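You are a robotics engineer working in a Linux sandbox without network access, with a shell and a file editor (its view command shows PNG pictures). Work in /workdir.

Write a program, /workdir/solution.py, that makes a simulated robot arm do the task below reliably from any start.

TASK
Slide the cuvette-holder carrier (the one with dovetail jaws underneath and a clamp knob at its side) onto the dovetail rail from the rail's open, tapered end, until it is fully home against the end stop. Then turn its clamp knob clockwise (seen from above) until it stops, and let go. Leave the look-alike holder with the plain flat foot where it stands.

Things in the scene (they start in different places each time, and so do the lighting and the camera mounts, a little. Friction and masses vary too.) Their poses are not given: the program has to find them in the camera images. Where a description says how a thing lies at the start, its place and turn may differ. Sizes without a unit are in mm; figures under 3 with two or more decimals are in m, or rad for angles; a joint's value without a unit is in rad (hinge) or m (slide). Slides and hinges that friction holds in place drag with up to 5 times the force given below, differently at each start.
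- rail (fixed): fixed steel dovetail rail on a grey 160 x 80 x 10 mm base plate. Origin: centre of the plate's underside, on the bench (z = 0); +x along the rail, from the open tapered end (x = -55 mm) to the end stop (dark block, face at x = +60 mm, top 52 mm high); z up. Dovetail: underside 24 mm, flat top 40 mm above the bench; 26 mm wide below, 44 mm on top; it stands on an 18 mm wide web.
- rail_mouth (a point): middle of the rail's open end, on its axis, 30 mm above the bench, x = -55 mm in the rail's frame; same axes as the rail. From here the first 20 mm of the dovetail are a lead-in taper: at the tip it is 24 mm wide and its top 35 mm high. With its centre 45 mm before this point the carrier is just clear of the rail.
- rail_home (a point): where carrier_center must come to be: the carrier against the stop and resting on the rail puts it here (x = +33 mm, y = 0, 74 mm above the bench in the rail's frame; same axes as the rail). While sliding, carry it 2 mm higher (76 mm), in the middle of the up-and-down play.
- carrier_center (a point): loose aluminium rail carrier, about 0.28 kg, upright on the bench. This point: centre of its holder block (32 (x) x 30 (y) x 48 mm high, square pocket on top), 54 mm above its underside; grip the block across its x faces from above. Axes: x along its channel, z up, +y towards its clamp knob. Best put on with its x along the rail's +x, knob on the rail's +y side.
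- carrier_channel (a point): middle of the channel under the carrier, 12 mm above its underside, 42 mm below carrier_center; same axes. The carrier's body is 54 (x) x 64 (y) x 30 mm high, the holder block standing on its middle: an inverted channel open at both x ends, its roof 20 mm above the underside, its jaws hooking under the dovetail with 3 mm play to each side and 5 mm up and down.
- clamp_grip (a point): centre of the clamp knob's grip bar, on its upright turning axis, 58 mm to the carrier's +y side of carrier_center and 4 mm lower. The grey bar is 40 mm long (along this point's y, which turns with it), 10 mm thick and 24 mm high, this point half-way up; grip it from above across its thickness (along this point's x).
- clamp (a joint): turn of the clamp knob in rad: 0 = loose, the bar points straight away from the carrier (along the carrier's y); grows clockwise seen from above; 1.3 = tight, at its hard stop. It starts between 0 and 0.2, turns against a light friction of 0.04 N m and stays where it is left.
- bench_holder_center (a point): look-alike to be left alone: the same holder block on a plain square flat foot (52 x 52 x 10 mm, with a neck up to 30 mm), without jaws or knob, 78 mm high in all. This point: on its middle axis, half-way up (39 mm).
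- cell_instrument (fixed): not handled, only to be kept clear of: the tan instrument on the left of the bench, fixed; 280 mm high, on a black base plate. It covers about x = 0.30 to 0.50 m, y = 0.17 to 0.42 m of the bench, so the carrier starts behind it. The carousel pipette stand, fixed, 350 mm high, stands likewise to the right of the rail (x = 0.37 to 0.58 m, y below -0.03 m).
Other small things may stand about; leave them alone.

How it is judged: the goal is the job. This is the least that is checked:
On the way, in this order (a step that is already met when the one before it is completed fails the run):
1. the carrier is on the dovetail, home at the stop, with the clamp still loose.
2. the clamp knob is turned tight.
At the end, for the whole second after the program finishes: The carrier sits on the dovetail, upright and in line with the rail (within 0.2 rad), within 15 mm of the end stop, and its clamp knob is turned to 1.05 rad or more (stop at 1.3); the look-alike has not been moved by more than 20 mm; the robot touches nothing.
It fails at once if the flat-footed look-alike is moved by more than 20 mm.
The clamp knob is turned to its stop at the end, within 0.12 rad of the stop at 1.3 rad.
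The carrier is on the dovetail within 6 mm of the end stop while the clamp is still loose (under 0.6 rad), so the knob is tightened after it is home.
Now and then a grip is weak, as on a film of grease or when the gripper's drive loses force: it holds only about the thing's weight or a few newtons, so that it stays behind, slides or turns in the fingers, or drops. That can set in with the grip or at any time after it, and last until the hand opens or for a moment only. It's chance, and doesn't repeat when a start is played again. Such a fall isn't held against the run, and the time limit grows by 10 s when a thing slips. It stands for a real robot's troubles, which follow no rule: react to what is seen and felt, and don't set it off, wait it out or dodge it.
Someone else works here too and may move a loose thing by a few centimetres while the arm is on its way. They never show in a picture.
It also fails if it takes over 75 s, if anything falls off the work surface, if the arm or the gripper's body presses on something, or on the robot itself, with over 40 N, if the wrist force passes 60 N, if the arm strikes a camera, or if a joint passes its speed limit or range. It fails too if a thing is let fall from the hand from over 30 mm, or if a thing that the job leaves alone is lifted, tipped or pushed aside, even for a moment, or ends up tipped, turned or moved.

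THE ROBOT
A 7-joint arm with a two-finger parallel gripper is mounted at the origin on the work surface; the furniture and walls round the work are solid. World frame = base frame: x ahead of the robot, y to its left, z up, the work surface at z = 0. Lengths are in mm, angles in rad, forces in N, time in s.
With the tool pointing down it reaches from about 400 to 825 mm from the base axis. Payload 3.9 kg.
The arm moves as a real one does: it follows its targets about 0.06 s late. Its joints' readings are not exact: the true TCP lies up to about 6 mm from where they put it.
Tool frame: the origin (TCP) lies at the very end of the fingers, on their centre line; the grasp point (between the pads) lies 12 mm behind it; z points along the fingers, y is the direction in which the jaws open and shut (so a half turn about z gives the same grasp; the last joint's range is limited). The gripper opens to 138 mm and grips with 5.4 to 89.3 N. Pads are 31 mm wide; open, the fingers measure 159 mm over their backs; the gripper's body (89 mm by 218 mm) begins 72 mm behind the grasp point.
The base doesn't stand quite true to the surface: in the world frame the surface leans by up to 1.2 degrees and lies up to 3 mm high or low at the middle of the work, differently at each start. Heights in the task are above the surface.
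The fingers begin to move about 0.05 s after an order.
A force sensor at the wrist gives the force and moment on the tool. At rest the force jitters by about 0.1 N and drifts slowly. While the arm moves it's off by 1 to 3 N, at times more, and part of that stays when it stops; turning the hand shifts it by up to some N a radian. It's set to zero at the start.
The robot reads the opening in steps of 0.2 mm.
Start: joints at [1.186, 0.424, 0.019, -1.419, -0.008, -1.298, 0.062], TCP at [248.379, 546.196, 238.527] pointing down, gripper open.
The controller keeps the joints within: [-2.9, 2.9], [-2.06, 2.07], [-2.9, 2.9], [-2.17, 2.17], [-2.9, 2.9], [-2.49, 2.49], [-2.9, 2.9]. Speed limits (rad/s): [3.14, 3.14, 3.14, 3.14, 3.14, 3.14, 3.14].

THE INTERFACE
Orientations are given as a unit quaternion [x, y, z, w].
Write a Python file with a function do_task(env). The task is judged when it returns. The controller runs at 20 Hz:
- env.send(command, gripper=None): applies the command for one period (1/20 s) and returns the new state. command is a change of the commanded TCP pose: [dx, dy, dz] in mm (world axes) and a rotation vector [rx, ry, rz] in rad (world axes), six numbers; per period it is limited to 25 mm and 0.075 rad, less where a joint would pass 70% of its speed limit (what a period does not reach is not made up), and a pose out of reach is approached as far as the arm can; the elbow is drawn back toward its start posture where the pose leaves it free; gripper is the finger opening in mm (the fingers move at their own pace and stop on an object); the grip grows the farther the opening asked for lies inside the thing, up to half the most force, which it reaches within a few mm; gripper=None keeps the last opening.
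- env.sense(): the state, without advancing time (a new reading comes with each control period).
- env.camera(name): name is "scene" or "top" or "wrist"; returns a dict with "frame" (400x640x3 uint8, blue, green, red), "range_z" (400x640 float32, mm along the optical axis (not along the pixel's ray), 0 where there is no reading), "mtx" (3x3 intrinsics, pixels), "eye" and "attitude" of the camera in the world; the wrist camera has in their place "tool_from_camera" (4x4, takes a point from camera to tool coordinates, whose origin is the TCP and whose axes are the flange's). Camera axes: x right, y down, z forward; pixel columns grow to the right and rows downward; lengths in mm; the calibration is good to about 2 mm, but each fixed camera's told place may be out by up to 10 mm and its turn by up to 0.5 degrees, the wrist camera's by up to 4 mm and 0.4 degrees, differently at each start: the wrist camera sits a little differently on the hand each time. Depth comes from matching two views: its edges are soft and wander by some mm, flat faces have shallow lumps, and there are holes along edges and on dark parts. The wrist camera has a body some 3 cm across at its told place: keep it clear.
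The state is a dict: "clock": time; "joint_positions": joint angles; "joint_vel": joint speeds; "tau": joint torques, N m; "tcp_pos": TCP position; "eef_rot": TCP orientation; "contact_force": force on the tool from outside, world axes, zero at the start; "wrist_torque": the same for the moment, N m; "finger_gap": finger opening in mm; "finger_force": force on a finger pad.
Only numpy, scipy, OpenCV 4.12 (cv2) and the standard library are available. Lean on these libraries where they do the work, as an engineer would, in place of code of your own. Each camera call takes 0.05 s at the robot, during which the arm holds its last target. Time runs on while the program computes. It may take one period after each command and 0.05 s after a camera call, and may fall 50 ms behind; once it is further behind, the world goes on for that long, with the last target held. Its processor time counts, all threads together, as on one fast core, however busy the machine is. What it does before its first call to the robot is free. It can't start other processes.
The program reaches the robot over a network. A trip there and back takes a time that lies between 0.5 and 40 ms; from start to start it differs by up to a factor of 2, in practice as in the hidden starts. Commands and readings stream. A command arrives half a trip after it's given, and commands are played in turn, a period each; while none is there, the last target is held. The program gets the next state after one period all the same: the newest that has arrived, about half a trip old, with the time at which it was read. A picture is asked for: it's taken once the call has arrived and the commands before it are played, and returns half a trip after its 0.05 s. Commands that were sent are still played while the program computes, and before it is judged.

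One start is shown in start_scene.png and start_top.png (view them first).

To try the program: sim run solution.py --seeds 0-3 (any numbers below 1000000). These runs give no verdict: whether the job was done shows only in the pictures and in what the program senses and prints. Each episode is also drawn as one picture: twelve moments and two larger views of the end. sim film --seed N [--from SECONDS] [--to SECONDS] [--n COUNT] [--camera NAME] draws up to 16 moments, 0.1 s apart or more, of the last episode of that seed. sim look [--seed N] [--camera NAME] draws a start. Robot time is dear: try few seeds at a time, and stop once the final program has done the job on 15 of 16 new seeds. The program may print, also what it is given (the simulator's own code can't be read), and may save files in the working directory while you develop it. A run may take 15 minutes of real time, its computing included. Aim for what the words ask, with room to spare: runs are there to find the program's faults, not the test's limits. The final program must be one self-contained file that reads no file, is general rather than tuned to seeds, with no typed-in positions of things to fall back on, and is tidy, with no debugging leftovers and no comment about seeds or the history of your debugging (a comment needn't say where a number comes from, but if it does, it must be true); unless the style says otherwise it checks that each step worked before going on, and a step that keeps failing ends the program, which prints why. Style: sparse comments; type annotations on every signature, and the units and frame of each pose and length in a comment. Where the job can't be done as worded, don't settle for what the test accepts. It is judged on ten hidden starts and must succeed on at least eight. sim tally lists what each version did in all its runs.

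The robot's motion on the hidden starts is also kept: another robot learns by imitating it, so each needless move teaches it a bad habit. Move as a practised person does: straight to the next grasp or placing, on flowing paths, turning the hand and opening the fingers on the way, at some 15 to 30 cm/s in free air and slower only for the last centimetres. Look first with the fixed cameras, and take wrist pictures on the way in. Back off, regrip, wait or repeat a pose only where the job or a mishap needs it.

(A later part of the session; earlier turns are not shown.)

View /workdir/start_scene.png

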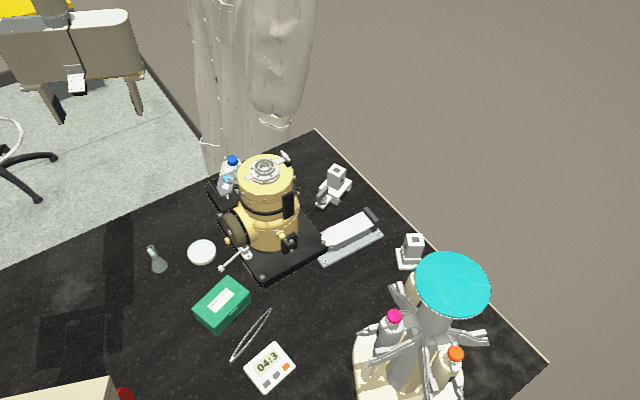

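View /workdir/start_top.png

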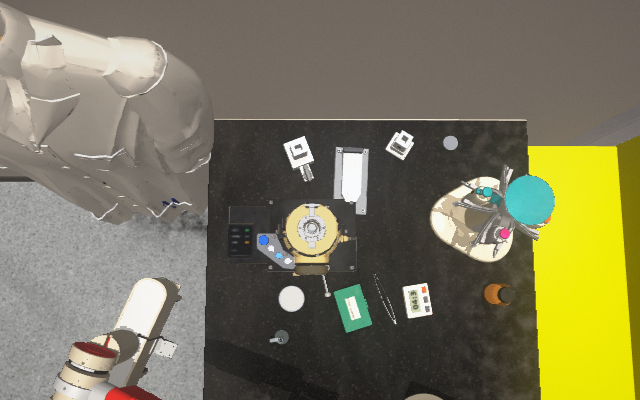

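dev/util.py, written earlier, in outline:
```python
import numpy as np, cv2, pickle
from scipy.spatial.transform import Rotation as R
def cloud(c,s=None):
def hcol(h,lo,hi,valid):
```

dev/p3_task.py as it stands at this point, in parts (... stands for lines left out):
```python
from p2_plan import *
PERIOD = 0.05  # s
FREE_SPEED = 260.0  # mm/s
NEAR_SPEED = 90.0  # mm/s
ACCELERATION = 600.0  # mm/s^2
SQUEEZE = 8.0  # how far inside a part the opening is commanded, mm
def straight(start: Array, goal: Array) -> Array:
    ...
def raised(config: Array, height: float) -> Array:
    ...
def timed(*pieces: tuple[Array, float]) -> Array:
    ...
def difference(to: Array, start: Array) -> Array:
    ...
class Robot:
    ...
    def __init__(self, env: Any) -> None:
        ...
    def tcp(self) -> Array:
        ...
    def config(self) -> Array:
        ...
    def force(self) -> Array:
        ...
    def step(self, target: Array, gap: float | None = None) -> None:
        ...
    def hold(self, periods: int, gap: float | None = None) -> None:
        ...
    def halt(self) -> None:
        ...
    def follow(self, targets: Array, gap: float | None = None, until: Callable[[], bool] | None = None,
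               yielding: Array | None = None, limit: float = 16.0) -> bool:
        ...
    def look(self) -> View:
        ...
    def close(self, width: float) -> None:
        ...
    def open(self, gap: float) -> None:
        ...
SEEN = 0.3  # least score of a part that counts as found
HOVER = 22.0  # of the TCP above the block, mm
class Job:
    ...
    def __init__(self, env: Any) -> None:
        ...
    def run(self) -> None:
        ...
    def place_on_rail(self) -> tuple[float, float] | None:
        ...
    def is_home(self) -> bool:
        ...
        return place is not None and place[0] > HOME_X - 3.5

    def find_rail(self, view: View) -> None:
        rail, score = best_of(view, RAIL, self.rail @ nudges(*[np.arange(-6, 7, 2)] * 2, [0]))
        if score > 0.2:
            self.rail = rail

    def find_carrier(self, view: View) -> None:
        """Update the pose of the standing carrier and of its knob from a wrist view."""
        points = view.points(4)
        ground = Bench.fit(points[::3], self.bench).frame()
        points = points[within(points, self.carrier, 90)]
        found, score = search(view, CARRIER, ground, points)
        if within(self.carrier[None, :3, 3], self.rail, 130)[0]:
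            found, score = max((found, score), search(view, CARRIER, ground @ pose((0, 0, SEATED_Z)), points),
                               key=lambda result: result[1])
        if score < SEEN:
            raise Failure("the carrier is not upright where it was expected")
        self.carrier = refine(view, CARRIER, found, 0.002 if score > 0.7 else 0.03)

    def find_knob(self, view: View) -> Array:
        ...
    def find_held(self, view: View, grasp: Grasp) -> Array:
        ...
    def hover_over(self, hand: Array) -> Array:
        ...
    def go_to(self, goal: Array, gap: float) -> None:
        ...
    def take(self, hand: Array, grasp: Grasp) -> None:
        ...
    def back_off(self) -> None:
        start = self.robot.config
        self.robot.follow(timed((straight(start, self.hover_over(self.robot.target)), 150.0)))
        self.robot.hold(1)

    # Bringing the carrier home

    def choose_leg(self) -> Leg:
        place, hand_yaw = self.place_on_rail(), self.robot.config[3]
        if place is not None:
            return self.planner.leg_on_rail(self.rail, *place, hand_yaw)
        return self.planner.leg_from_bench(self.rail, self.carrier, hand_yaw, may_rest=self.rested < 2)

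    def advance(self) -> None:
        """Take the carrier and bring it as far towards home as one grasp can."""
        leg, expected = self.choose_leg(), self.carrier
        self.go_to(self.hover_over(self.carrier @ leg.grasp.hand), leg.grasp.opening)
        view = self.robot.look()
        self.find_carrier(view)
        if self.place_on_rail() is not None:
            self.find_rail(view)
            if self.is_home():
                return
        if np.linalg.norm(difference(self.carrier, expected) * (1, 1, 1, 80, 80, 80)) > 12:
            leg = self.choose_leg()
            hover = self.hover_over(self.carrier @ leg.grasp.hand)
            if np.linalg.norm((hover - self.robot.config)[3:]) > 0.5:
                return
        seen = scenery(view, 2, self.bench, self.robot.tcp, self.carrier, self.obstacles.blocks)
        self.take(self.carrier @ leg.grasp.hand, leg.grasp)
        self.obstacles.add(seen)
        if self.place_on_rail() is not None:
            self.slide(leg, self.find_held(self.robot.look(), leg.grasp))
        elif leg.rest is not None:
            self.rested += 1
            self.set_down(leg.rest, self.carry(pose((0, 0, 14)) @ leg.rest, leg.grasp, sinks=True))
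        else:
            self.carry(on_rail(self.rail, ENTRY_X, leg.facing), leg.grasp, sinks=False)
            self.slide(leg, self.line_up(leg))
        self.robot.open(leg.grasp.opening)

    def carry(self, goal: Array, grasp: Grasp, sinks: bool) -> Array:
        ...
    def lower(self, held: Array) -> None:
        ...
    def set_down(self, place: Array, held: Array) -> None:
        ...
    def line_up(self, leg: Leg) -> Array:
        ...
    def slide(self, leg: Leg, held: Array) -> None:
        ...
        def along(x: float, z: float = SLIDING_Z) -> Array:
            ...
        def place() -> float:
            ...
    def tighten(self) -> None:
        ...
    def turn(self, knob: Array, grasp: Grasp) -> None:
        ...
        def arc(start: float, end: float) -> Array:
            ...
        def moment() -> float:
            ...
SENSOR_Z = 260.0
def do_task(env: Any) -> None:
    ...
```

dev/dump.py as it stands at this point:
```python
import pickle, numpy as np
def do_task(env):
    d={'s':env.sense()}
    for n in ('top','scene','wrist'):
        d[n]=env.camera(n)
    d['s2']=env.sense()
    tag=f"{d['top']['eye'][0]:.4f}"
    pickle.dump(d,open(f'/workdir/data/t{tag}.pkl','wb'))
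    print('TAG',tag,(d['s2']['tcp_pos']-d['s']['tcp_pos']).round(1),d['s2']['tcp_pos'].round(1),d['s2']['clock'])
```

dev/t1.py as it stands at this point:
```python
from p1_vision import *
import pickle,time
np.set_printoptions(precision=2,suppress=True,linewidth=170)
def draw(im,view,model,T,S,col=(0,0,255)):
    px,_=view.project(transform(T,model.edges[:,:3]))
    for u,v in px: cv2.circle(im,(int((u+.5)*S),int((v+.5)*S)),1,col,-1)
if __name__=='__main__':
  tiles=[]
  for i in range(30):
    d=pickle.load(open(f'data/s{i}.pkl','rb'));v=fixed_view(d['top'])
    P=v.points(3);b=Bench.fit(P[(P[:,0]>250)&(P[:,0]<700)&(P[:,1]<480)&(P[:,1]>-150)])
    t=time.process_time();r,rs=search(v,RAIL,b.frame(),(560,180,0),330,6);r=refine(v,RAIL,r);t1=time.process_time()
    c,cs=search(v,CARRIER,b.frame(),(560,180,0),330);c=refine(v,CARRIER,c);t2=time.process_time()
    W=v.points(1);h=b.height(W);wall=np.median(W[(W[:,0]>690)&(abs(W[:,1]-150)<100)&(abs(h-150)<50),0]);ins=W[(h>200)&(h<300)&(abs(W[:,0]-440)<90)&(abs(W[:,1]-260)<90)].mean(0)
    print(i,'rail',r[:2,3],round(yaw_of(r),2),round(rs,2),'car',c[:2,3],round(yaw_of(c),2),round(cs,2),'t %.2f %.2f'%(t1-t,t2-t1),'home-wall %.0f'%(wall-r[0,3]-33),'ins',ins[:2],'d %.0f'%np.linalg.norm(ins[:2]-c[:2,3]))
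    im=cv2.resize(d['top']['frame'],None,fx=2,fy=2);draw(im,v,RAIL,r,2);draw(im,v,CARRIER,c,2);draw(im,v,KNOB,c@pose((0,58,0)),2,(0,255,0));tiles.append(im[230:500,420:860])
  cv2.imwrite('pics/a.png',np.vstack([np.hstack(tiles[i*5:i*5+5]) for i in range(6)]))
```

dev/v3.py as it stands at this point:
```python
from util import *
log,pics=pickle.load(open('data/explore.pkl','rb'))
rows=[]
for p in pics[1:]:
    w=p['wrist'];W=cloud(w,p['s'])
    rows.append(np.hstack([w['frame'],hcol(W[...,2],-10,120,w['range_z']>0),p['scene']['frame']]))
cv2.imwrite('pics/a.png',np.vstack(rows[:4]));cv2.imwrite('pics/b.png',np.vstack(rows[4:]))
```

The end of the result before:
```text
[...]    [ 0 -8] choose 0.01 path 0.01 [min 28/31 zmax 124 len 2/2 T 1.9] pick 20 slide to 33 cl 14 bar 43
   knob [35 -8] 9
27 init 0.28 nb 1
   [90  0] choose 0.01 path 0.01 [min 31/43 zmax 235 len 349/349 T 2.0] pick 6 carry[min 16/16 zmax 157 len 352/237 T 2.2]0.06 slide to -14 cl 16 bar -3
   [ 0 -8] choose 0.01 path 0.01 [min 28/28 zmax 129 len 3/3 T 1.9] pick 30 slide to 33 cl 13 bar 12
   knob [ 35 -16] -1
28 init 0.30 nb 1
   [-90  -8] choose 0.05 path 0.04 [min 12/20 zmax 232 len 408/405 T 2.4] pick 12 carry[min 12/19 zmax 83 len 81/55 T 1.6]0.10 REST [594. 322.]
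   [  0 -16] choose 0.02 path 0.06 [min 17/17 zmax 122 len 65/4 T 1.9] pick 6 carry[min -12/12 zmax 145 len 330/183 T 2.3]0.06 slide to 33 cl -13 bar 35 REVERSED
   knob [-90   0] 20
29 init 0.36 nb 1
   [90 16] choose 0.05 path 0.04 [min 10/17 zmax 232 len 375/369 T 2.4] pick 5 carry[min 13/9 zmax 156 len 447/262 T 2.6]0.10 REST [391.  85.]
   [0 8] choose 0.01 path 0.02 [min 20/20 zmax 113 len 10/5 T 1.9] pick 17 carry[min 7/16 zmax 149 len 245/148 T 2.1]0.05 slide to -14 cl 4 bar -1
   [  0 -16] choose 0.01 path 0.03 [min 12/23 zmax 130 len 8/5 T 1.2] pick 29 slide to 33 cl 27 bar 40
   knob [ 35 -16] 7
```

```bash
cd /workdir; cat > dev/build.sh <<'E'
cd /workdir
(cat dev/p1_vision.py; tail -n +2 dev/p2_plan.py; tail -n +2 dev/p3_task.py) > solution.py
cat solution.py dev/wrap.py > dev/dbg.py
E
cat > dev/wrap.py <<'E'


import pickle as _pk, traceback as _tb
np.set_printoptions(precision=2, suppress=True, linewidth=200)
_LOG, _VIEWS, _EV = [], [], []
def _trace(cls, name, show=None):
    f = getattr(cls, name)
    def g(self, *a, **k):
        rb = self if cls is Robot else self.robot
        t0 = rb.state['clock']
        r = f(self, *a, **k)
        print(f"  {t0:5.2f}-{rb.state['clock']:5.2f} {name}", show(self, r, *a) if show else '')
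        return r
    setattr(cls, name, g)
def _p(T): return f"{T[:3,3]} yaw {yaw_of(T):.3f} tilt {T[:2,2]*1000}"
def _g(g): return np.degrees(hand_configs(pose((1,0,0))@g.hand)[3:5]).round().astype(int)
_step = Robot.step
def step(self, target, gap=None):
    _step(self, target, gap); _LOG.append((self.state, target))
Robot.step = step
_look = Robot.look
def look(self):
    v = _look(self); _VIEWS.append(dict(view=v, state=self.state, fits=[])); return v
Robot.look = look
_best = best_of
def best_of(view, model, poses, tilt_sigma=0.002):
    r = _best(view, model, poses, tilt_sigma)
    if _VIEWS and _VIEWS[-1]['view'] is view: _VIEWS[-1]['fits'].append(('CARRIER' if model is CARRIER else 'RAIL' if model is RAIL else 'KNOB', *r))
    return r
_sc = lambda: ' score ' + ' '.join('%.2f' % f[2] for f in _VIEWS[-1]['fits'])
_trace(Job, 'choose_leg', lambda s, r: f"{_g(r.grasp)} end {r.end:.0f} facing {r.facing:.1f} rest {None if r.rest is None else r.rest[:2,3]} | carrier {_p(s.carrier)}")
_trace(Job, 'find_carrier', lambda s, r, v: _p(s.carrier) + ' rel ' + _p(relative(s.rail, s.carrier)) + _sc())
_trace(Job, 'find_rail', lambda s, r, v: _p(s.rail) + ' rel ' + _p(relative(s.rail, s.carrier)) + _sc())
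_trace(Job, 'find_knob', lambda s, r, v: f'clamp {s.clamp:.3f} ' + str(relative(s.carrier, _VIEWS[-1]['fits'][-1][1])[:3, 3]) + _sc())
_trace(Job, 'find_held', lambda s, r, v, g: str(difference(r, g.hand) * (1, 1, 1, 1000, 1000, 1000)) + _sc())
_trace(Job, 'take', lambda s, r, h, g: f"{_g(g)} gap {s.robot.state['finger_gap']:.1f} err {difference(s.robot.tcp, h)[:3]} F {s.robot.force}")
_trace(Job, 'slide', lambda s, r, l, h: f"at {relative(s.rail, s.robot.tcp @ np.linalg.inv(h))[:3,3]} F {s.robot.force}")
for _n in ('go_to', 'carry', 'set_down', 'turn'): _trace(Job, _n)
_do = do_task
class _Env:
    def __init__(s, env): s.env, s.shots = env, {}
    def sense(s):
        r = s.env.sense(); s.shots.setdefault('s', r); return r
    def send(s, *a): return s.env.send(*a)
    def camera(s, n):
        r = s.env.camera(n); s.shots.setdefault(n, r); return r
def do_task(env):
    e = _Env(env)
    try: _do(e)
    except Exception: print(_tb.format_exc())
    tag = f"{e.shots['top']['eye'][0]:.4f}"; print('TAG', tag, 'end', env.sense()['clock'])
    _pk.dump((_LOG, [dict(v, view=vars(v['view'])) for v in _VIEWS], e.shots), open(f'/workdir/data/t{tag}.pkl', 'wb'))
E
cat > dev/run.sh <<'E'
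cd /workdir; bash dev/build.sh; sim run dev/dbg.py --seeds $1 > data/out.txt 2>&1
python - <<'P'
import re,os
t=open('/workdir/data/out.txt').read()
for blk in re.split(r'(?m)^(?=seed \d+: )',t):
    m=re.match(r'seed (\d+): ',blk);g=re.search(r'TAG (\S+)',blk)
    if m: open(f'/workdir/data/r{m[1]}.txt','w').write(blk)
    if m and g: os.rename(f'/workdir/data/t{g[1]}.pkl',f'/workdir/data/r{m[1]}.pkl')
P
E
cat > dev/show.py <<'E'
from p3_task import *
import p3_task,pickle,sys
from util import plot
from t1 import draw
log,views,_=pickle.load(open(f'data/r{sys.argv[1]}.pkl','rb'))
t0,t1=(map(float,sys.argv[2:4]) if len(sys.argv)>3 else (0,99))
t=np.array([s['clock'] for s,_ in log]);T=np.array([x for _,x in log]);P=[rigid(Rotation.from_quat(s['eef_rot']),s['tcp_pos']) for s,_ in log]
e=np.array([(difference(P[i],T[max(i-1,0)])+difference(P[i],T[max(i-2,0)]))/2 for i in range(len(t))]);k=(t>t0)&(t<t1)
g=lambda n:np.array([s[n] for s,_ in log])[k]
plot(t[k],[e[k,:3],e[k,3:]*1000,np.gradient(g('tcp_pos'),t[k]+np.arange(k.sum())*1e-6,axis=0).clip(-400,400),g('contact_force'),g('wrist_torque'),np.c_[g('finger_gap'),g('finger_force')]],['err','rot err','v','F','M','gap,force'],'pics/a.png',Hh=220)
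tiles=[]
for v in views:
    if not t0<v['state']['clock']<t1: continue
    w=View(**v['view']);im=cv2.cvtColor(w.gray.astype(np.uint8),cv2.COLOR_GRAY2BGR)
    for n,X,sc in v['fits']:
        if sc>0.15: draw(im,w,getattr(p3_task,n),X,1,dict(CARRIER=(0,0,255),RAIL=(255,100,0),KNOB=(0,200,0))[n])
    cv2.putText(im,'%.1f'%v['state']['clock'],(5,20),0,.6,(0,255,255),2);tiles.append(im)
tiles+=[tiles[0]*0]*(-len(tiles)%3);cv2.imwrite('pics/b.png',np.vstack([np.hstack(tiles[i:i+3]) for i in range(0,len(tiles),3)]))
E
sed -i 's/int((v+.5)\*S)),1,col/int((v+.5)*S)),int(S>1),col/' dev/t1.py
bash dev/run.sh 2,8; cat data/out.txt; python dev/show.py 2
```

View /workdir/pics/a.png

View /workdir/pics/b.png

```text
seed 2: ran (31.55 s, 0.75 s of it while the program computed)
  peaks (forces smoothed over 0.04 s; joint_speed as a share of its limit): {'wrist_N': 8.84, 'joint_speed': 0.45}; upsets: ['carrier was moved 19 mm at 2.6 s']
  printed:
       0.00- 0.00 choose_leg [90  0] end 33 facing 0.0 rest None | carrier [609.2  305.56   3.58] yaw -2.389 tilt [ -4.49 -16.61]
       0.00- 3.76 go_to 
       3.83- 3.83 find_carrier [625.74 301.58   3.41] yaw -2.387 tilt [ -6.82 -15.47] rel [ 92.57 264.51  -0.25] yaw -2.278 tilt [-0.8   0.88] score 0.85
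       3.83- 3.83 choose_leg [90 -8] end 33 facing 0.0 rest None | carrier [625.74 301.58   3.41] yaw -2.387 tilt [ -6.82 -15.47]
       3.83- 5.33 take [90 -8] gap 31.7 err [-1.9   4.67 -3.46] F [-0.37  0.49  1.37]
       5.78- 5.78 find_held [ -0.28 -11.08   2.18 163.3    1.83   3.47] score 0.76
       5.78- 6.78 set_down 
    6.8 s: the carrier slipped as it was lifted
       6.93- 6.93 choose_leg [90 -8] end 33 facing 0.0 rest None | carrier [626.91 294.92   3.52] yaw -2.396 tilt [ -5.88 -16.32]
       6.93- 8.28 go_to 
       8.35- 8.35 find_carrier [628.03 293.23   2.79] yaw -2.413 tilt [ -6.73 -13.92] rel [ 95.74 256.45  -0.74] yaw -2.304 tilt [-0.88  2.43] score 0.86
       8.35- 9.55 take [90 -8] gap 31.9 err [-0.19  0.1   0.12] F [-1.33 -0.9   0.99]
       9.96- 9.96 find_held [-0.24 -2.65 -0.85 -0.44 -0.04  3.42] score 0.69
       9.55-13.16 carry 
      13.32-13.32 find_rail [505.86  48.57  -0.73] yaw -0.114 tilt [ -6.57 -16.08] rel [ 90.12 252.27   1.91] yaw -2.302 tilt [11.53  9.59] score 0.71
      13.32-13.32 find_held [-0.09 -2.69 -1.13  2.   -0.45  1.61] score 0.71 0.69
      13.32-16.02 slide at [33.6  -0.23 20.29] F [-8.12  0.62  4.23]
      16.23-17.68 go_to 
      17.74-17.74 find_carrier [539.43  45.05  18.9 ] yaw -0.093 tilt [-13.88 -16.5 ] rel [33.85  0.64 19.47] yaw 0.021 tilt [-7.22 -1.25] score 0.04 0.47
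      17.74-17.74 find_rail [506.65  48.37  -1.73] yaw -0.123 tilt [ -7.13 -15.92] rel [33.05  1.07 20.45] yaw 0.030 tilt [-6.63 -1.4 ] score 0.04 0.47 0.37
      17.74-17.74 find_knob clamp 0.107 [ 0.63 57.76  0.1 ] score 0.04 0.47 0.37 0.98
      17.74-18.94 take [90  0] gap 9.7 err [-0.22  0.46  0.29] F [ 0.05 -0.26  0.19]
      18.94-21.04 turn 
      22.16-22.16 find_carrier [531.91  43.86  19.49] yaw 1.347 tilt [-7.02 -4.53] rel [25.74 -1.02 21.11] yaw 1.470 tilt [-1.29 11.32] score 0.11 0.31
      22.16-22.16 find_rail [505.68  52.2   -1.12] yaw -0.179 tilt [ -8.38 -15.41] rel [27.41 -3.2  20.51] yaw 1.526 tilt [-0.6  10.94] score 0.11 0.31 0.21
    22.2 s: the knob is not in view
      22.36-22.36 choose_leg [0 0] end -14 facing 0.0 rest None | carrier [531.91  43.86  19.49] yaw 1.347 tilt [-7.02 -4.53]
      22.36-24.16 go_to 
      24.23-24.23 find_carrier [531.57  45.08  19.25] yaw -0.221 tilt [ -9.88 -17.22] rel [26.86 -2.07 20.26] yaw -0.042 tilt [-1.15 -2.05] score -0.04 0.45
      24.23-24.23 find_rail [506.84  47.66  -1.6 ] yaw -0.120 tilt [ -7.97 -15.69] rel [24.99  0.74 20.69] yaw -0.101 tilt [-1.71 -1.75] score -0.04 0.45 0.54
      24.23-24.23 choose_leg [90  0] end 33 facing 0.0 rest None | carrier [531.57  45.08  19.25] yaw -0.221 tilt [ -9.88 -17.22]
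      24.23-25.43 take [90  0] gap 31.9 err [-0.35 -0.07  0.16] F [-0.12 -0.27  0.48]
      25.49-25.49 find_held [-0.32 -0.5   0.34  0.57  5.26 -1.57] score 0.36
      25.49-26.74 slide at [32.89 -1.01 20.58] F [-7.99  0.5   4.87]
      26.94-28.89 go_to 
    29.0 s: the carrier is not upright where it was expected
      29.01-29.36 go_to 
    29.4 s: the carrier is not upright where it was expected
      29.47-29.82 go_to 
    29.9 s: the carrier is not upright where it was expected
    Giving up: too many attempts
    TAG 342.8639 end 30.2333
seed 8: ran (9.54 s, 0.43 s of it while the program computed)
  peaks (forces smoothed over 0.04 s; joint_speed as a share of its limit): {'wrist_N': 27.72, 'joint_speed': 0.39}; upsets: ['carrier was moved 16 mm at 2.7 s']
  printed:
       0.00- 0.00 choose_leg [90 16] end 33 facing 0.0 rest None | carrier [636.3  213.2    2.18] yaw 0.843 tilt [8.97 1.19]
    2.8 s: unexpected contact of 19 N
       2.85- 2.85 choose_leg [90 16] end 33 facing 0.0 rest None | carrier [636.3  213.2    2.18] yaw 0.843 tilt [8.97 1.19]
    3.0 s: unexpected contact of 19 N
       3.10- 3.10 choose_leg [90 16] end 33 facing 0.0 rest None | carrier [636.3  213.2    2.18] yaw 0.843 tilt [8.97 1.19]
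    3.5 s: unexpected contact of 22 N
       3.55- 3.55 choose_leg [90 16] end 33 facing 0.0 rest None | carrier [636.3  213.2    2.18] yaw 0.843 tilt [8.97 1.19]
    3.6 s: unexpected contact of 22 N
       3.70- 3.70 choose_leg [90 16] end 33 facing 0.0 rest None | carrier [636.3  213.2    2.18] yaw 0.843 tilt [8.97 1.19]
       3.70- 4.90 go_to 
       4.97- 4.97 find_carrier [648.68 228.25   3.26] yaw 0.839 tilt [-3.58 -3.  ] rel [144.84 169.75   1.15] yaw 0.764 tilt [-11.44  -3.76] score 0.80
       4.97- 4.97 choose_leg [90 16] end 33 facing 0.0 rest None | carrier [648.68 228.25   3.26] yaw 0.839 tilt [-3.58 -3.  ]
       4.97- 6.32 take [90 16] gap 31.9 err [ 1.26 -4.43  0.77] F [ 2.15 -0.13  1.67]
       6.72- 6.72 find_held [-0.16 -3.59 -0.15  1.33  1.56  2.85] score 0.70
    7.1 s: the carrier fell from the hand
    Giving up: too many attempts
    TAG 345.1827 end 8.225
seed 2 drawn, picture: /workdir/pics/film_33_2.png
seed 8 drawn, picture: /workdir/pics/film_33_8.png
2 run
```

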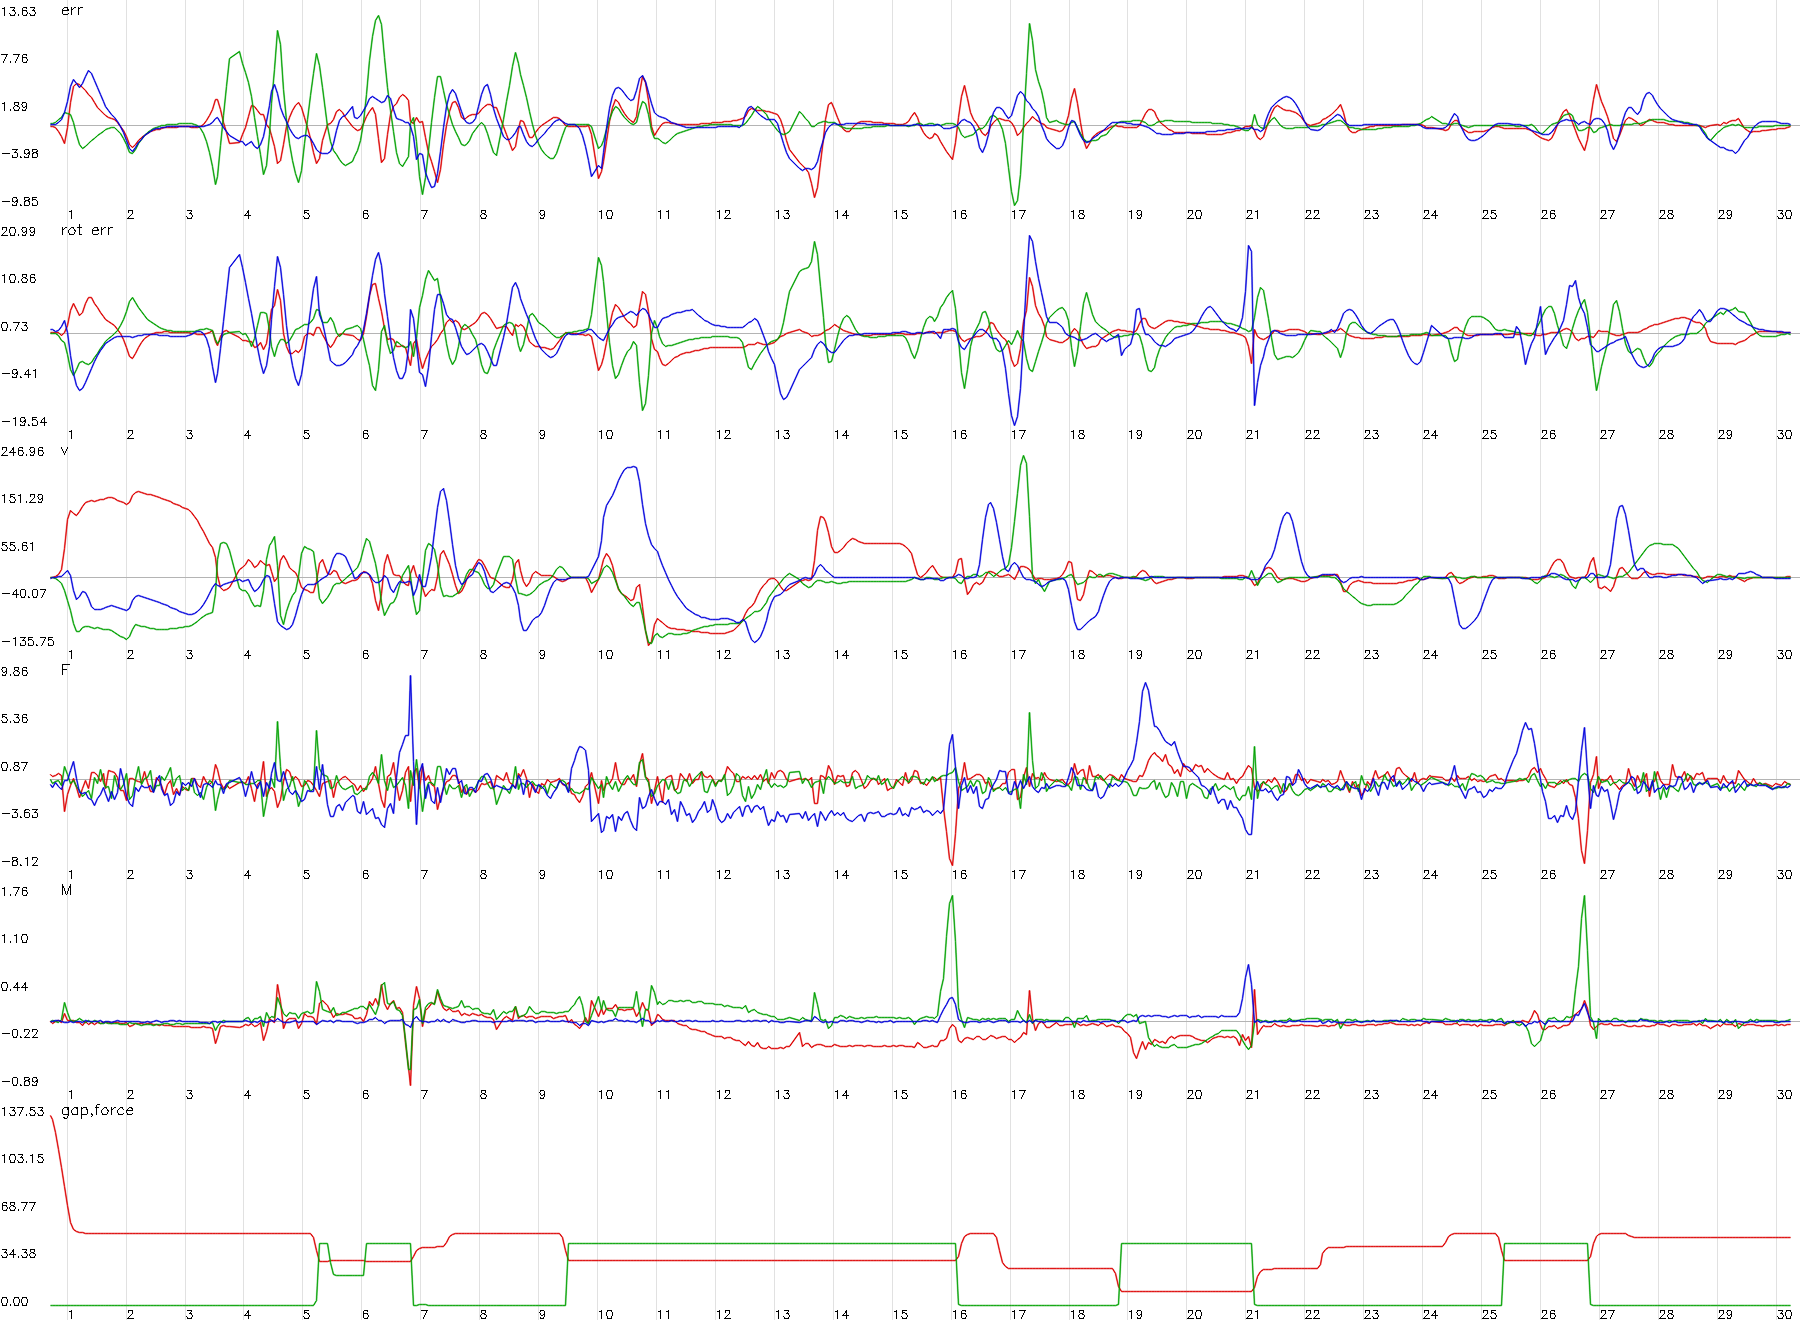

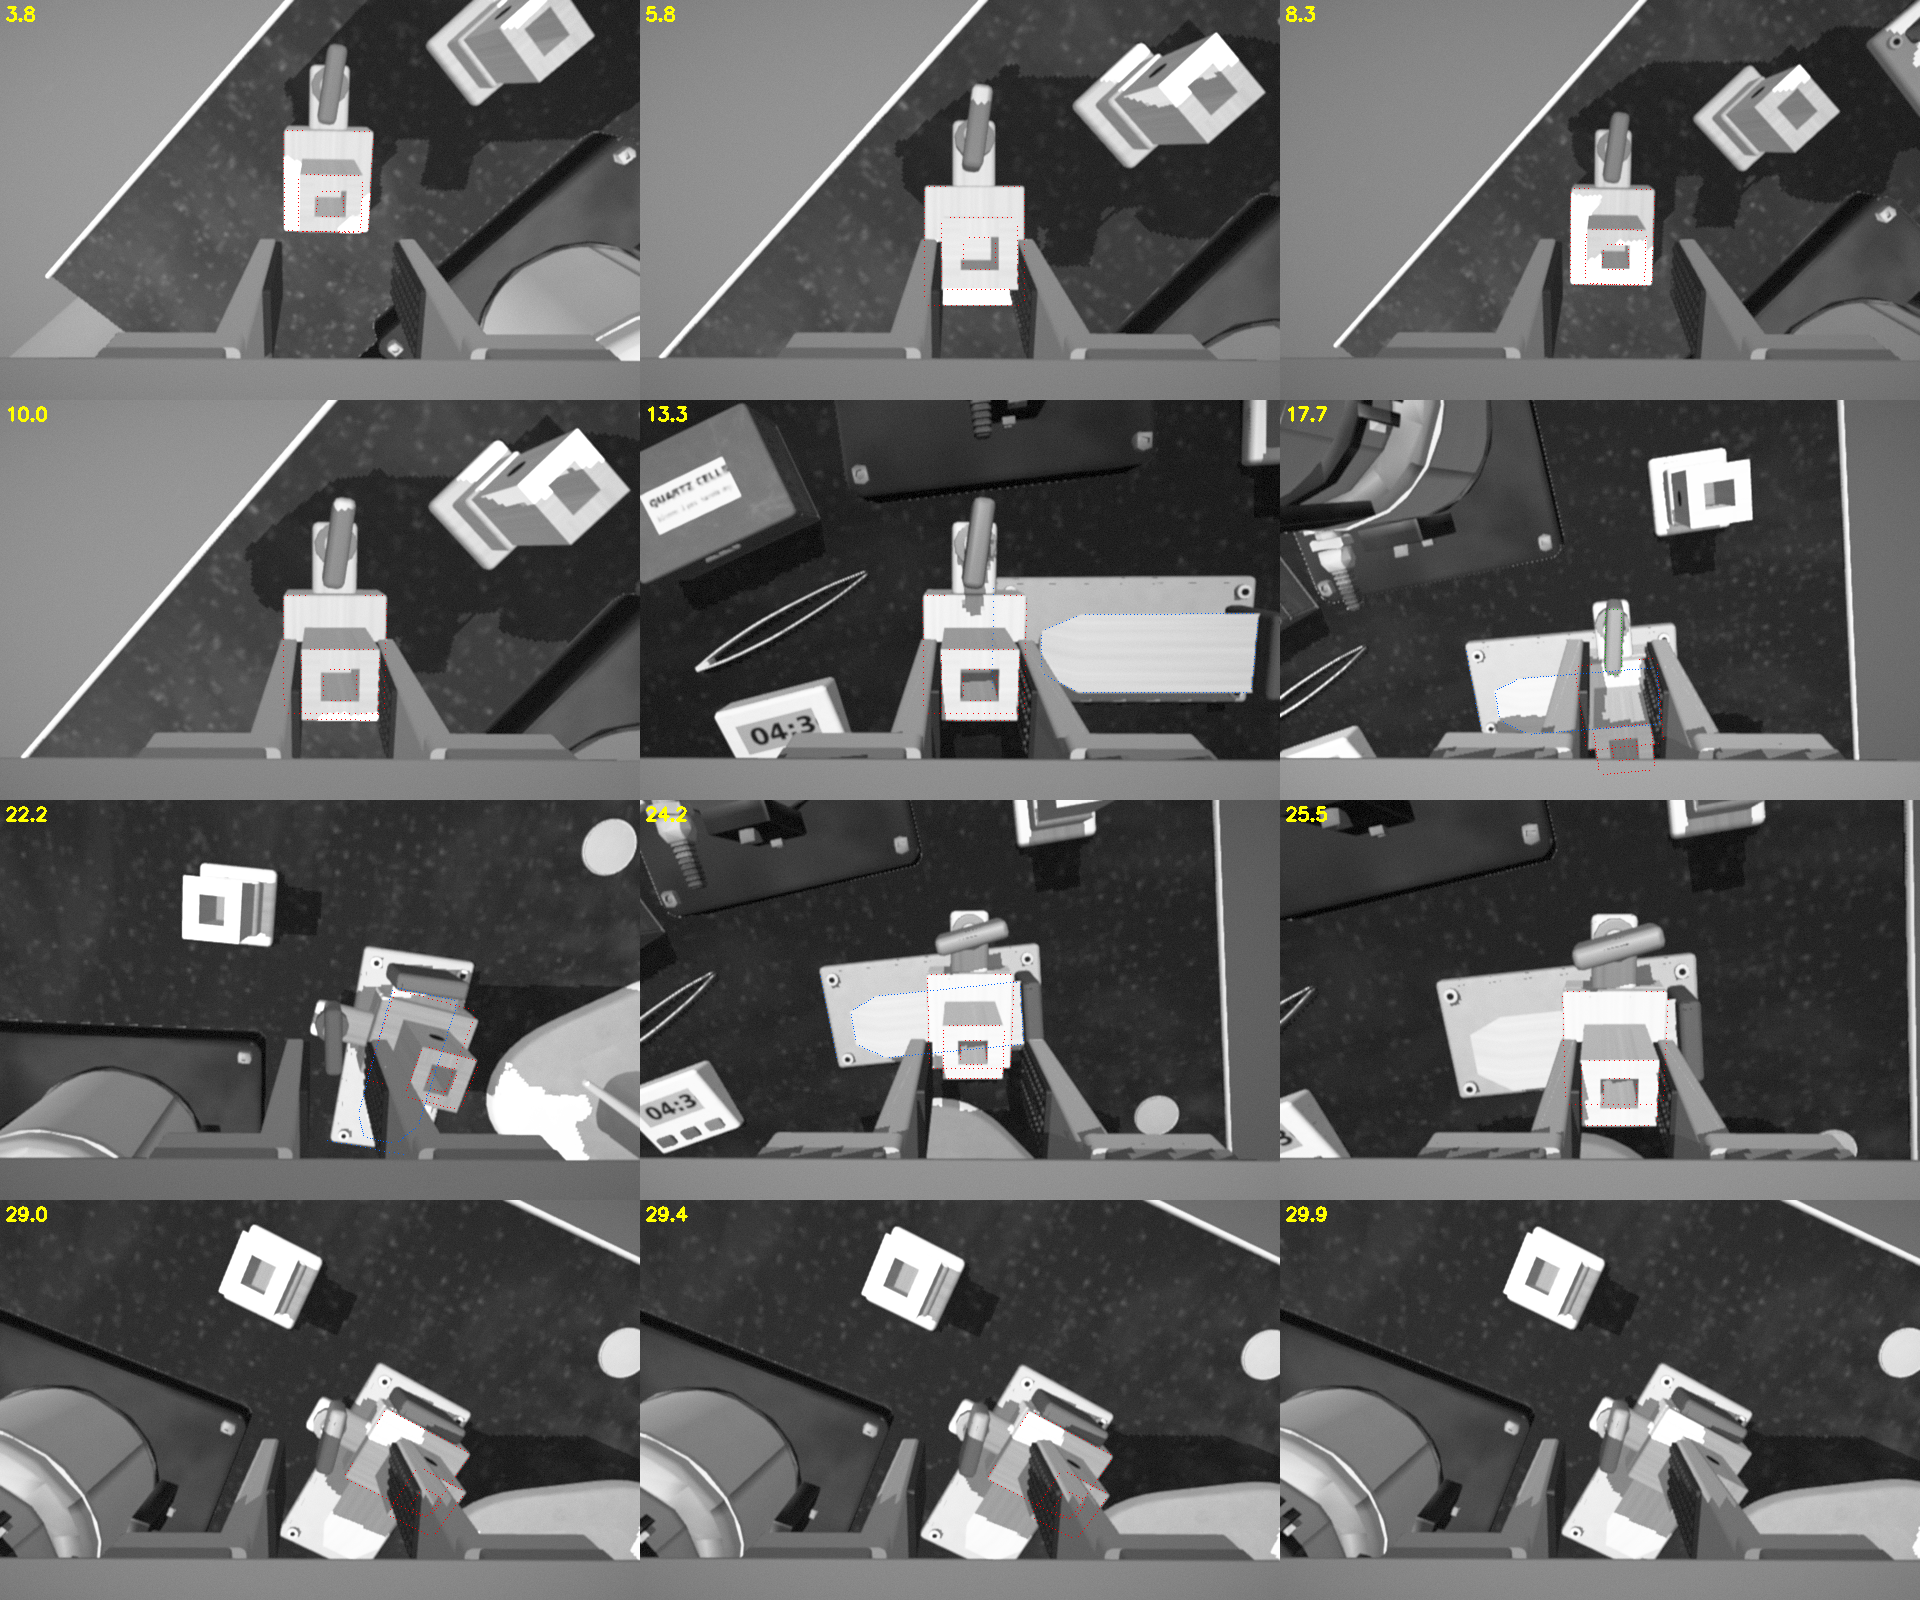

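```bash
cd /workdir; python dev/show.py 8; sim film --seed 8 --from 2.2 --to 8.2 --n 16 --camera scene; python - <<'E'
import pickle,numpy as np
np.set_printoptions(precision=2,suppress=True,linewidth=200)
log,v,_=pickle.load(open('data/r8.pkl','rb'))
for s,T in log:
    if 2.5<s['clock']<3.9 or s['clock']>6.6: print('%.2f'%s['clock'],s['tcp_pos'],T[:3,3],s['contact_force'],s['wrist_torque'],s['joint_positions'],s['finger_gap'],round(s['finger_force'],1))
E
```

```text
picture: /workdir/pics/part_0_8.png
2.55 [538.78 308.89 175.36] [552.11 298.63 171.45] [ 0.74 -0.26 -0.33] [0.16 0.11 0.  ] [ 0.64  0.52  0.04 -1.46 -0.2  -1.21 -1.31] 51.967 0.0
2.60 [547.76 302.05 172.77] [560.19 291.14 167.76] [ 1.34 -0.42 -1.34] [0.18 0.1  0.  ] [ 0.62  0.52  0.04 -1.46 -0.21 -1.19 -1.35] 51.967 0.0
2.65 [556.87 295.56 170.17] [568.11 283.66 163.71] [ 1.12 -0.15 -1.17] [0.16 0.12 0.  ] [ 0.61  0.53  0.04 -1.46 -0.22 -1.18 -1.38] 51.967 0.0
2.70 [566.12 289.43 167.49] [575.86 276.21 159.31] [ 1.38  0.09 -0.15] [0.16 0.13 0.  ] [ 0.6   0.53  0.04 -1.46 -0.23 -1.17 -1.42] 51.967 0.0
2.75 [572.82 281.93 166.08] [583.44 268.78 154.57] [-3.6   3.22 18.35] [-0.61  1.96 -0.73] [ 0.58  0.54  0.04 -1.46 -0.24 -1.16 -1.44] 51.967 0.0
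2.80 [578.25 274.88 165.61] [572.82 281.93 166.08] [ 0.15  1.92 26.13] [-1.23  2.58 -0.56] [ 0.57  0.54  0.04 -1.46 -0.24 -1.16 -1.46] 51.967 0.0
2.85 [581.58 271.39 163.41] [572.82 281.93 166.08] [ 4.83  2.79 -4.95] [ 0.74 -0.16  0.11] [ 0.57  0.54  0.03 -1.46 -0.24 -1.15 -1.45] 51.967 0.0
2.90 [580.68 267.92 165.43] [572.96 281.79 165.99] [ 2.56 -4.75 -2.1 ] [-0.28 -0.18  1.  ] [ 0.58  0.54  0.02 -1.46 -0.24 -1.16 -1.45] 51.967 0.0
2.95 [579.69 271.95 167.12] [573.32 281.42 165.79] [3.43 2.39 6.6 ] [ 0.18  0.35 -0.02] [ 0.58  0.54  0.02 -1.46 -0.24 -1.16 -1.43] 51.967 0.0
3.00 [573.86 274.65 165.05] [574.11 280.62 165.32] [ 0.34 -4.94 12.23] [-1.18  1.37  0.05] [ 0.58  0.54  0.03 -1.46 -0.24 -1.17 -1.45] 51.967 0.0
3.05 [571.06 279.92 165.21] [573.86 274.65 165.05] [-1.92 -1.5   5.74] [-0.12  0.65 -0.11] [ 0.59  0.54  0.04 -1.46 -0.23 -1.17 -1.44] 51.967 0.0
3.10 [569.77 282.73 165.03] [573.86 274.65 165.05] [ 5.39 -0.73 10.21] [-0.46  0.35  0.24] [ 0.6   0.54  0.03 -1.46 -0.23 -1.17 -1.45] 51.967 0.0
3.15 [567.56 282.07 164.65] [574.   274.52 164.96] [-0.64  2.03  9.29] [-0.25  1.03 -0.22] [ 0.6   0.54  0.03 -1.46 -0.23 -1.18 -1.45] 51.967 0.0
3.20 [568.62 280.27 164.84] [574.37 274.18 164.72] [1.78 1.57 6.06] [-0.07  0.51 -0.09] [ 0.6   0.54  0.03 -1.46 -0.23 -1.17 -1.44] 51.967 0.0
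3.25 [569.24 278.69 164.79] [575.17 273.44 164.19] [1.87 1.35 7.69] [-0.11  0.7  -0.15] [ 0.6   0.54  0.03 -1.46 -0.23 -1.17 -1.44] 51.967 0.0
3.30 [569.44 277.93 164.61] [576.59 272.13 163.24] [-0.69  2.67 10.67] [-0.23  1.22 -0.29] [ 0.6   0.54  0.03 -1.46 -0.23 -1.17 -1.45] 51.967 0.0
3.35 [570.48 277.07 164.49] [578.79 270.09 161.74] [-1.49  3.21 14.59] [-0.44  1.71 -0.39] [ 0.59  0.54  0.03 -1.46 -0.23 -1.17 -1.46] 51.967 0.0
3.40 [572.52 275.59 164.43] [581.79 267.3  159.61] [-3.35  3.95 21.92] [-0.79  2.39 -0.58] [ 0.59  0.55  0.02 -1.46 -0.23 -1.17 -1.47] 51.967 0.0
3.45 [575.78 273.21 164.38] [585.62 263.69 156.72] [-5.47  5.66 28.58] [-1.23  3.19 -0.76] [ 0.59  0.55  0.02 -1.46 -0.24 -1.17 -1.48] 51.967 0.0
3.50 [583.3  271.78 161.96] [575.78 273.21 164.38] [ 1.59 -1.87 -1.  ] [ 0.09 -0.02  0.04] [ 0.58  0.55  0.02 -1.46 -0.24 -1.14 -1.5 ] 51.967 0.0
3.55 [585.09 267.63 158.91] [575.78 273.21 164.38] [ 8.89  3.66 -9.43] [ 0.68 -0.5   0.15] [ 0.57  0.55  0.02 -1.46 -0.24 -1.14 -1.49] 51.967 0.0
3.60 [579.63 259.53 163.27] [575.92 273.08 164.27] [-5.82 -4.6   4.85] [-0.33  0.8  -0.17] [ 0.58  0.55  0.01 -1.46 -0.23 -1.17 -1.48] 51.967 0.0
3.65 [582.59 261.73 162.61] [579.63 259.53 163.27] [ 4.22 -3.6   5.37] [-0.19 -0.13  0.  ] [ 0.58  0.55  0.01 -1.46 -0.24 -1.16 -1.48] 51.967 0.0
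3.70 [579.3  264.62 158.92] [579.63 259.53 163.27] [-4.38  6.16 -2.43] [ 0.93  0.78 -0.03] [ 0.58  0.55  0.01 -1.46 -0.23 -1.16 -1.49] 51.967 0.0
3.75 [578.63 265.02 159.15] [579.76 259.42 163.14] [0.55 0.33 1.42] [0.22 0.26 0.14] [ 0.59  0.55  0.01 -1.46 -0.23 -1.16 -1.49] 51.967 0.0
3.80 [579.35 267.05 159.59] [580.1  259.15 162.82] [-0.67  2.7   2.61] [ 0.39  0.36 -0.  ] [ 0.59  0.55  0.01 -1.46 -0.23 -1.16 -1.49] 51.967 0.0
3.85 [579.23 265.15 159.03] [580.84 258.55 162.12] [ 0.85  0.25 -0.84] [ 0.3   0.29 -0.  ] [ 0.59  0.55  0.   -1.46 -0.23 -1.16 -1.49] 51.967 0.0
6.62 [647.32 228.51  55.51] [650.96 225.88  63.62] [2.41 0.86 0.36] [0.18 0.11 0.03] [ 0.55  0.69 -0.07 -1.53 -0.29 -0.84 -1.72] 32.028 12.9
6.67 [646.34 228.59  55.52] [650.96 225.88  66.18] [ 2.28 -0.2  -0.5 ] [0.22 0.11 0.03] [ 0.56  0.69 -0.07 -1.54 -0.29 -0.85 -1.72] 32.028 12.9
6.78 [644.89 228.23  59.15] [650.95 225.88  69.06] [ 1.68 -0.11 -0.45] [ 0.3   0.19 -0.01] [ 0.56  0.69 -0.07 -1.53 -0.29 -0.86 -1.72] 32.028 12.9
6.83 [644.96 228.48  61.8 ] [650.95 225.88  72.58] [ 0.93 -0.02 -2.76] [ 0.24  0.39 -0.01] [ 0.56  0.69 -0.07 -1.53 -0.29 -0.86 -1.72] 31.870999999999995 12.9
6.88 [645.87 228.79  66.72] [650.93 225.88  77.02] [-0.17 -1.53 -1.83] [ 0.17  0.44 -0.02] [ 0.56  0.68 -0.07 -1.52 -0.29 -0.87 -1.73] 31.870999999999995 12.9
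6.92 [648.01 229.47  73.51] [650.91 225.88  82.68] [ 1.5   0.45 -0.59] [0.24 0.34 0.  ] [ 0.56  0.68 -0.07 -1.52 -0.29 -0.88 -1.73] 31.870999999999995 12.9
6.97 [649.87 229.88  81.16] [650.86 225.88  89.82] [ 1.52  0.05 -1.11] [0.22 0.31 0.01] [ 0.56  0.67 -0.07 -1.51 -0.29 -0.89 -1.73] 31.243 12.7
7.03 [651.07 229.72  89.52] [650.77 225.89  98.46] [ 1.91  1.26 -0.73] [0.22 0.28 0.01] [ 0.56  0.66 -0.07 -1.5  -0.28 -0.9  -1.74] 26.846999999999998 0.0
7.08 [652.5  229.46  98.63] [651.07 229.72  89.52] [-0.29 -0.22  2.35] [ 0.07  0.46 -0.06] [ 0.56  0.65 -0.07 -1.5  -0.28 -0.91 -1.74] 24.962999999999997 0.0
7.12 [656.67 230.64 101.94] [651.07 229.72  89.52] [ 3.21 -0.89  7.76] [-0.06 -0.05  0.03] [ 0.56  0.65 -0.07 -1.49 -0.28 -0.9  -1.74] 24.334999999999997 0.0
7.17 [656.77 232.2   97.21] [651.07 229.72  89.52] [ 0.75  2.93 -4.29] [0.52 0.48 0.05] [ 0.56  0.65 -0.07 -1.5  -0.28 -0.89 -1.74] 27.317999999999998 0.0
7.22 [654.74 230.14  98.64] [651.07 229.72  89.52] [-4.11 -1.77  0.45] [-0.03  0.76 -0.14] [ 0.56  0.65 -0.07 -1.5  -0.28 -0.9  -1.74] 35.952999999999996 0.0
7.28 [657.89 231.6   99.97] [651.07 229.72  89.52] [ 3.64 -0.78  3.04] [0.07 0.05 0.03] [ 0.56  0.65 -0.07 -1.49 -0.28 -0.9  -1.75] 39.878 0.0
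7.33 [656.85 231.5   97.63] [651.07 229.72  89.76] [ 4.25 -0.87 -1.7 ] [0.14 0.12 0.04] [ 0.56  0.65 -0.07 -1.5  -0.28 -0.89 -1.75] 41.291000000000004 0.0
7.38 [653.74 229.83  95.98] [651.07 229.72  90.38] [ 1.3  -1.57 -1.2 ] [ 0.09  0.25 -0.02] [ 0.56  0.65 -0.07 -1.5  -0.28 -0.9  -1.75] 41.762 0.0
7.42 [653.42 229.41  94.81] [651.07 229.72  91.73] [2.2  0.1  0.49] [0.19 0.16 0.05] [ 0.56  0.65 -0.07 -1.5  -0.28 -0.9  -1.75] 41.919 0.0
7.47 [652.12 228.52  93.76] [651.07 229.72  94.14] [0.77 0.57 0.94] [0.18 0.32 0.  ] [ 0.56  0.66 -0.07 -1.5  -0.28 -0.91 -1.75] 41.919 0.0
7.53 [650.97 227.72  93.54] [651.07 229.72  97.89] [1.42 0.06 0.6 ] [0.2 0.3 0. ] [ 0.56  0.66 -0.07 -1.5  -0.28 -0.91 -1.75] 41.919 0.0
7.58 [649.85 226.87  93.87] [651.07 229.72 102.9 ] [2.22 1.07 1.18] [0.21 0.18 0.04] [ 0.56  0.65 -0.07 -1.5  -0.28 -0.91 -1.75] 41.919 0.0
7.62 [647.08 225.54  93.41] [651.07 229.72 109.03] [ 2.23  0.6  -1.52] [0.26 0.22 0.04] [ 0.56  0.65 -0.07 -1.5  -0.28 -0.92 -1.75] 42.07599999999999 0.0
7.67 [643.92 223.97  95.11] [651.07 229.72 115.92] [-1.12 -0.1  -2.86] [ 0.19  0.48 -0.03] [ 0.56  0.65 -0.07 -1.5  -0.27 -0.94 -1.76] 42.07599999999999 0.0
7.72 [644.63 223.99 102.06] [651.07 229.72 123.16] [ 0.19  0.38 -2.43] [ 0.21  0.37 -0.02] [ 0.56  0.65 -0.07 -1.49 -0.27 -0.95 -1.76] 42.07599999999999 0.0
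7.78 [647.66 225.23 112.39] [651.07 229.72 130.14] [2.38 1.72 0.43] [0.21 0.24 0.02] [ 0.56  0.64 -0.07 -1.48 -0.27 -0.96 -1.76] 42.07599999999999 0.0
7.83 [650.25 226.56 122.9 ] [651.07 229.72 136.43] [1.69 1.52 1.99] [0.22 0.2  0.02] [ 0.56  0.63 -0.07 -1.47 -0.27 -0.97 -1.77] 42.07599999999999 0.0
7.88 [651.79 227.49 132.12] [651.07 229.72 141.64] [1.87 0.58 1.12] [0.22 0.24 0.02] [ 0.56  0.62 -0.07 -1.46 -0.27 -0.98 -1.77] 42.07599999999999 0.0
7.92 [652.56 228.23 139.68] [651.07 229.72 145.59] [ 1.68 -0.85  1.06] [0.18 0.23 0.02] [ 0.56  0.61 -0.07 -1.45 -0.27 -0.99 -1.77] 42.07599999999999 0.0
7.97 [652.81 229.16 145.2 ] [651.07 229.72 148.19] [1.39 0.22 2.  ] [0.18 0.24 0.  ] [ 0.56  0.6  -0.07 -1.44 -0.27 -1.   -1.78] 42.07599999999999 0.0
8.03 [652.55 230.18 148.58] [651.07 229.72 149.7 ] [1.41 0.59 1.11] [0.18 0.24 0.02] [ 0.56  0.6  -0.07 -1.44 -0.26 -1.01 -1.78] 42.07599999999999 0.0
8.07 [652.03 231.01 150.16] [651.07 229.72 150.41] [1.21 0.42 0.64] [0.23 0.27 0.01] [ 0.56  0.6  -0.07 -1.44 -0.26 -1.01 -1.78] 42.07599999999999 0.0
8.12 [651.55 231.31 150.59] [651.07 229.72 150.69] [0.87 0.27 0.51] [0.22 0.27 0.01] [ 0.56  0.6  -0.07 -1.44 -0.26 -1.02 -1.78] 42.07599999999999 0.0
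8.18 [651.17 231.3  150.51] [651.07 229.72 150.72] [ 1.08 -0.17  0.05] [0.21 0.27 0.01] [ 0.56  0.6  -0.07 -1.44 -0.26 -1.02 -1.78] 42.07599999999999 0.0
8.22 [650.94 231.24 150.54] [651.07 229.72 150.72] [ 1.15 -0.38 -0.  ] [0.19 0.29 0.01] [ 0.56  0.6  -0.07 -1.44 -0.26 -1.02 -1.78] 42.07599999999999 0.0
```

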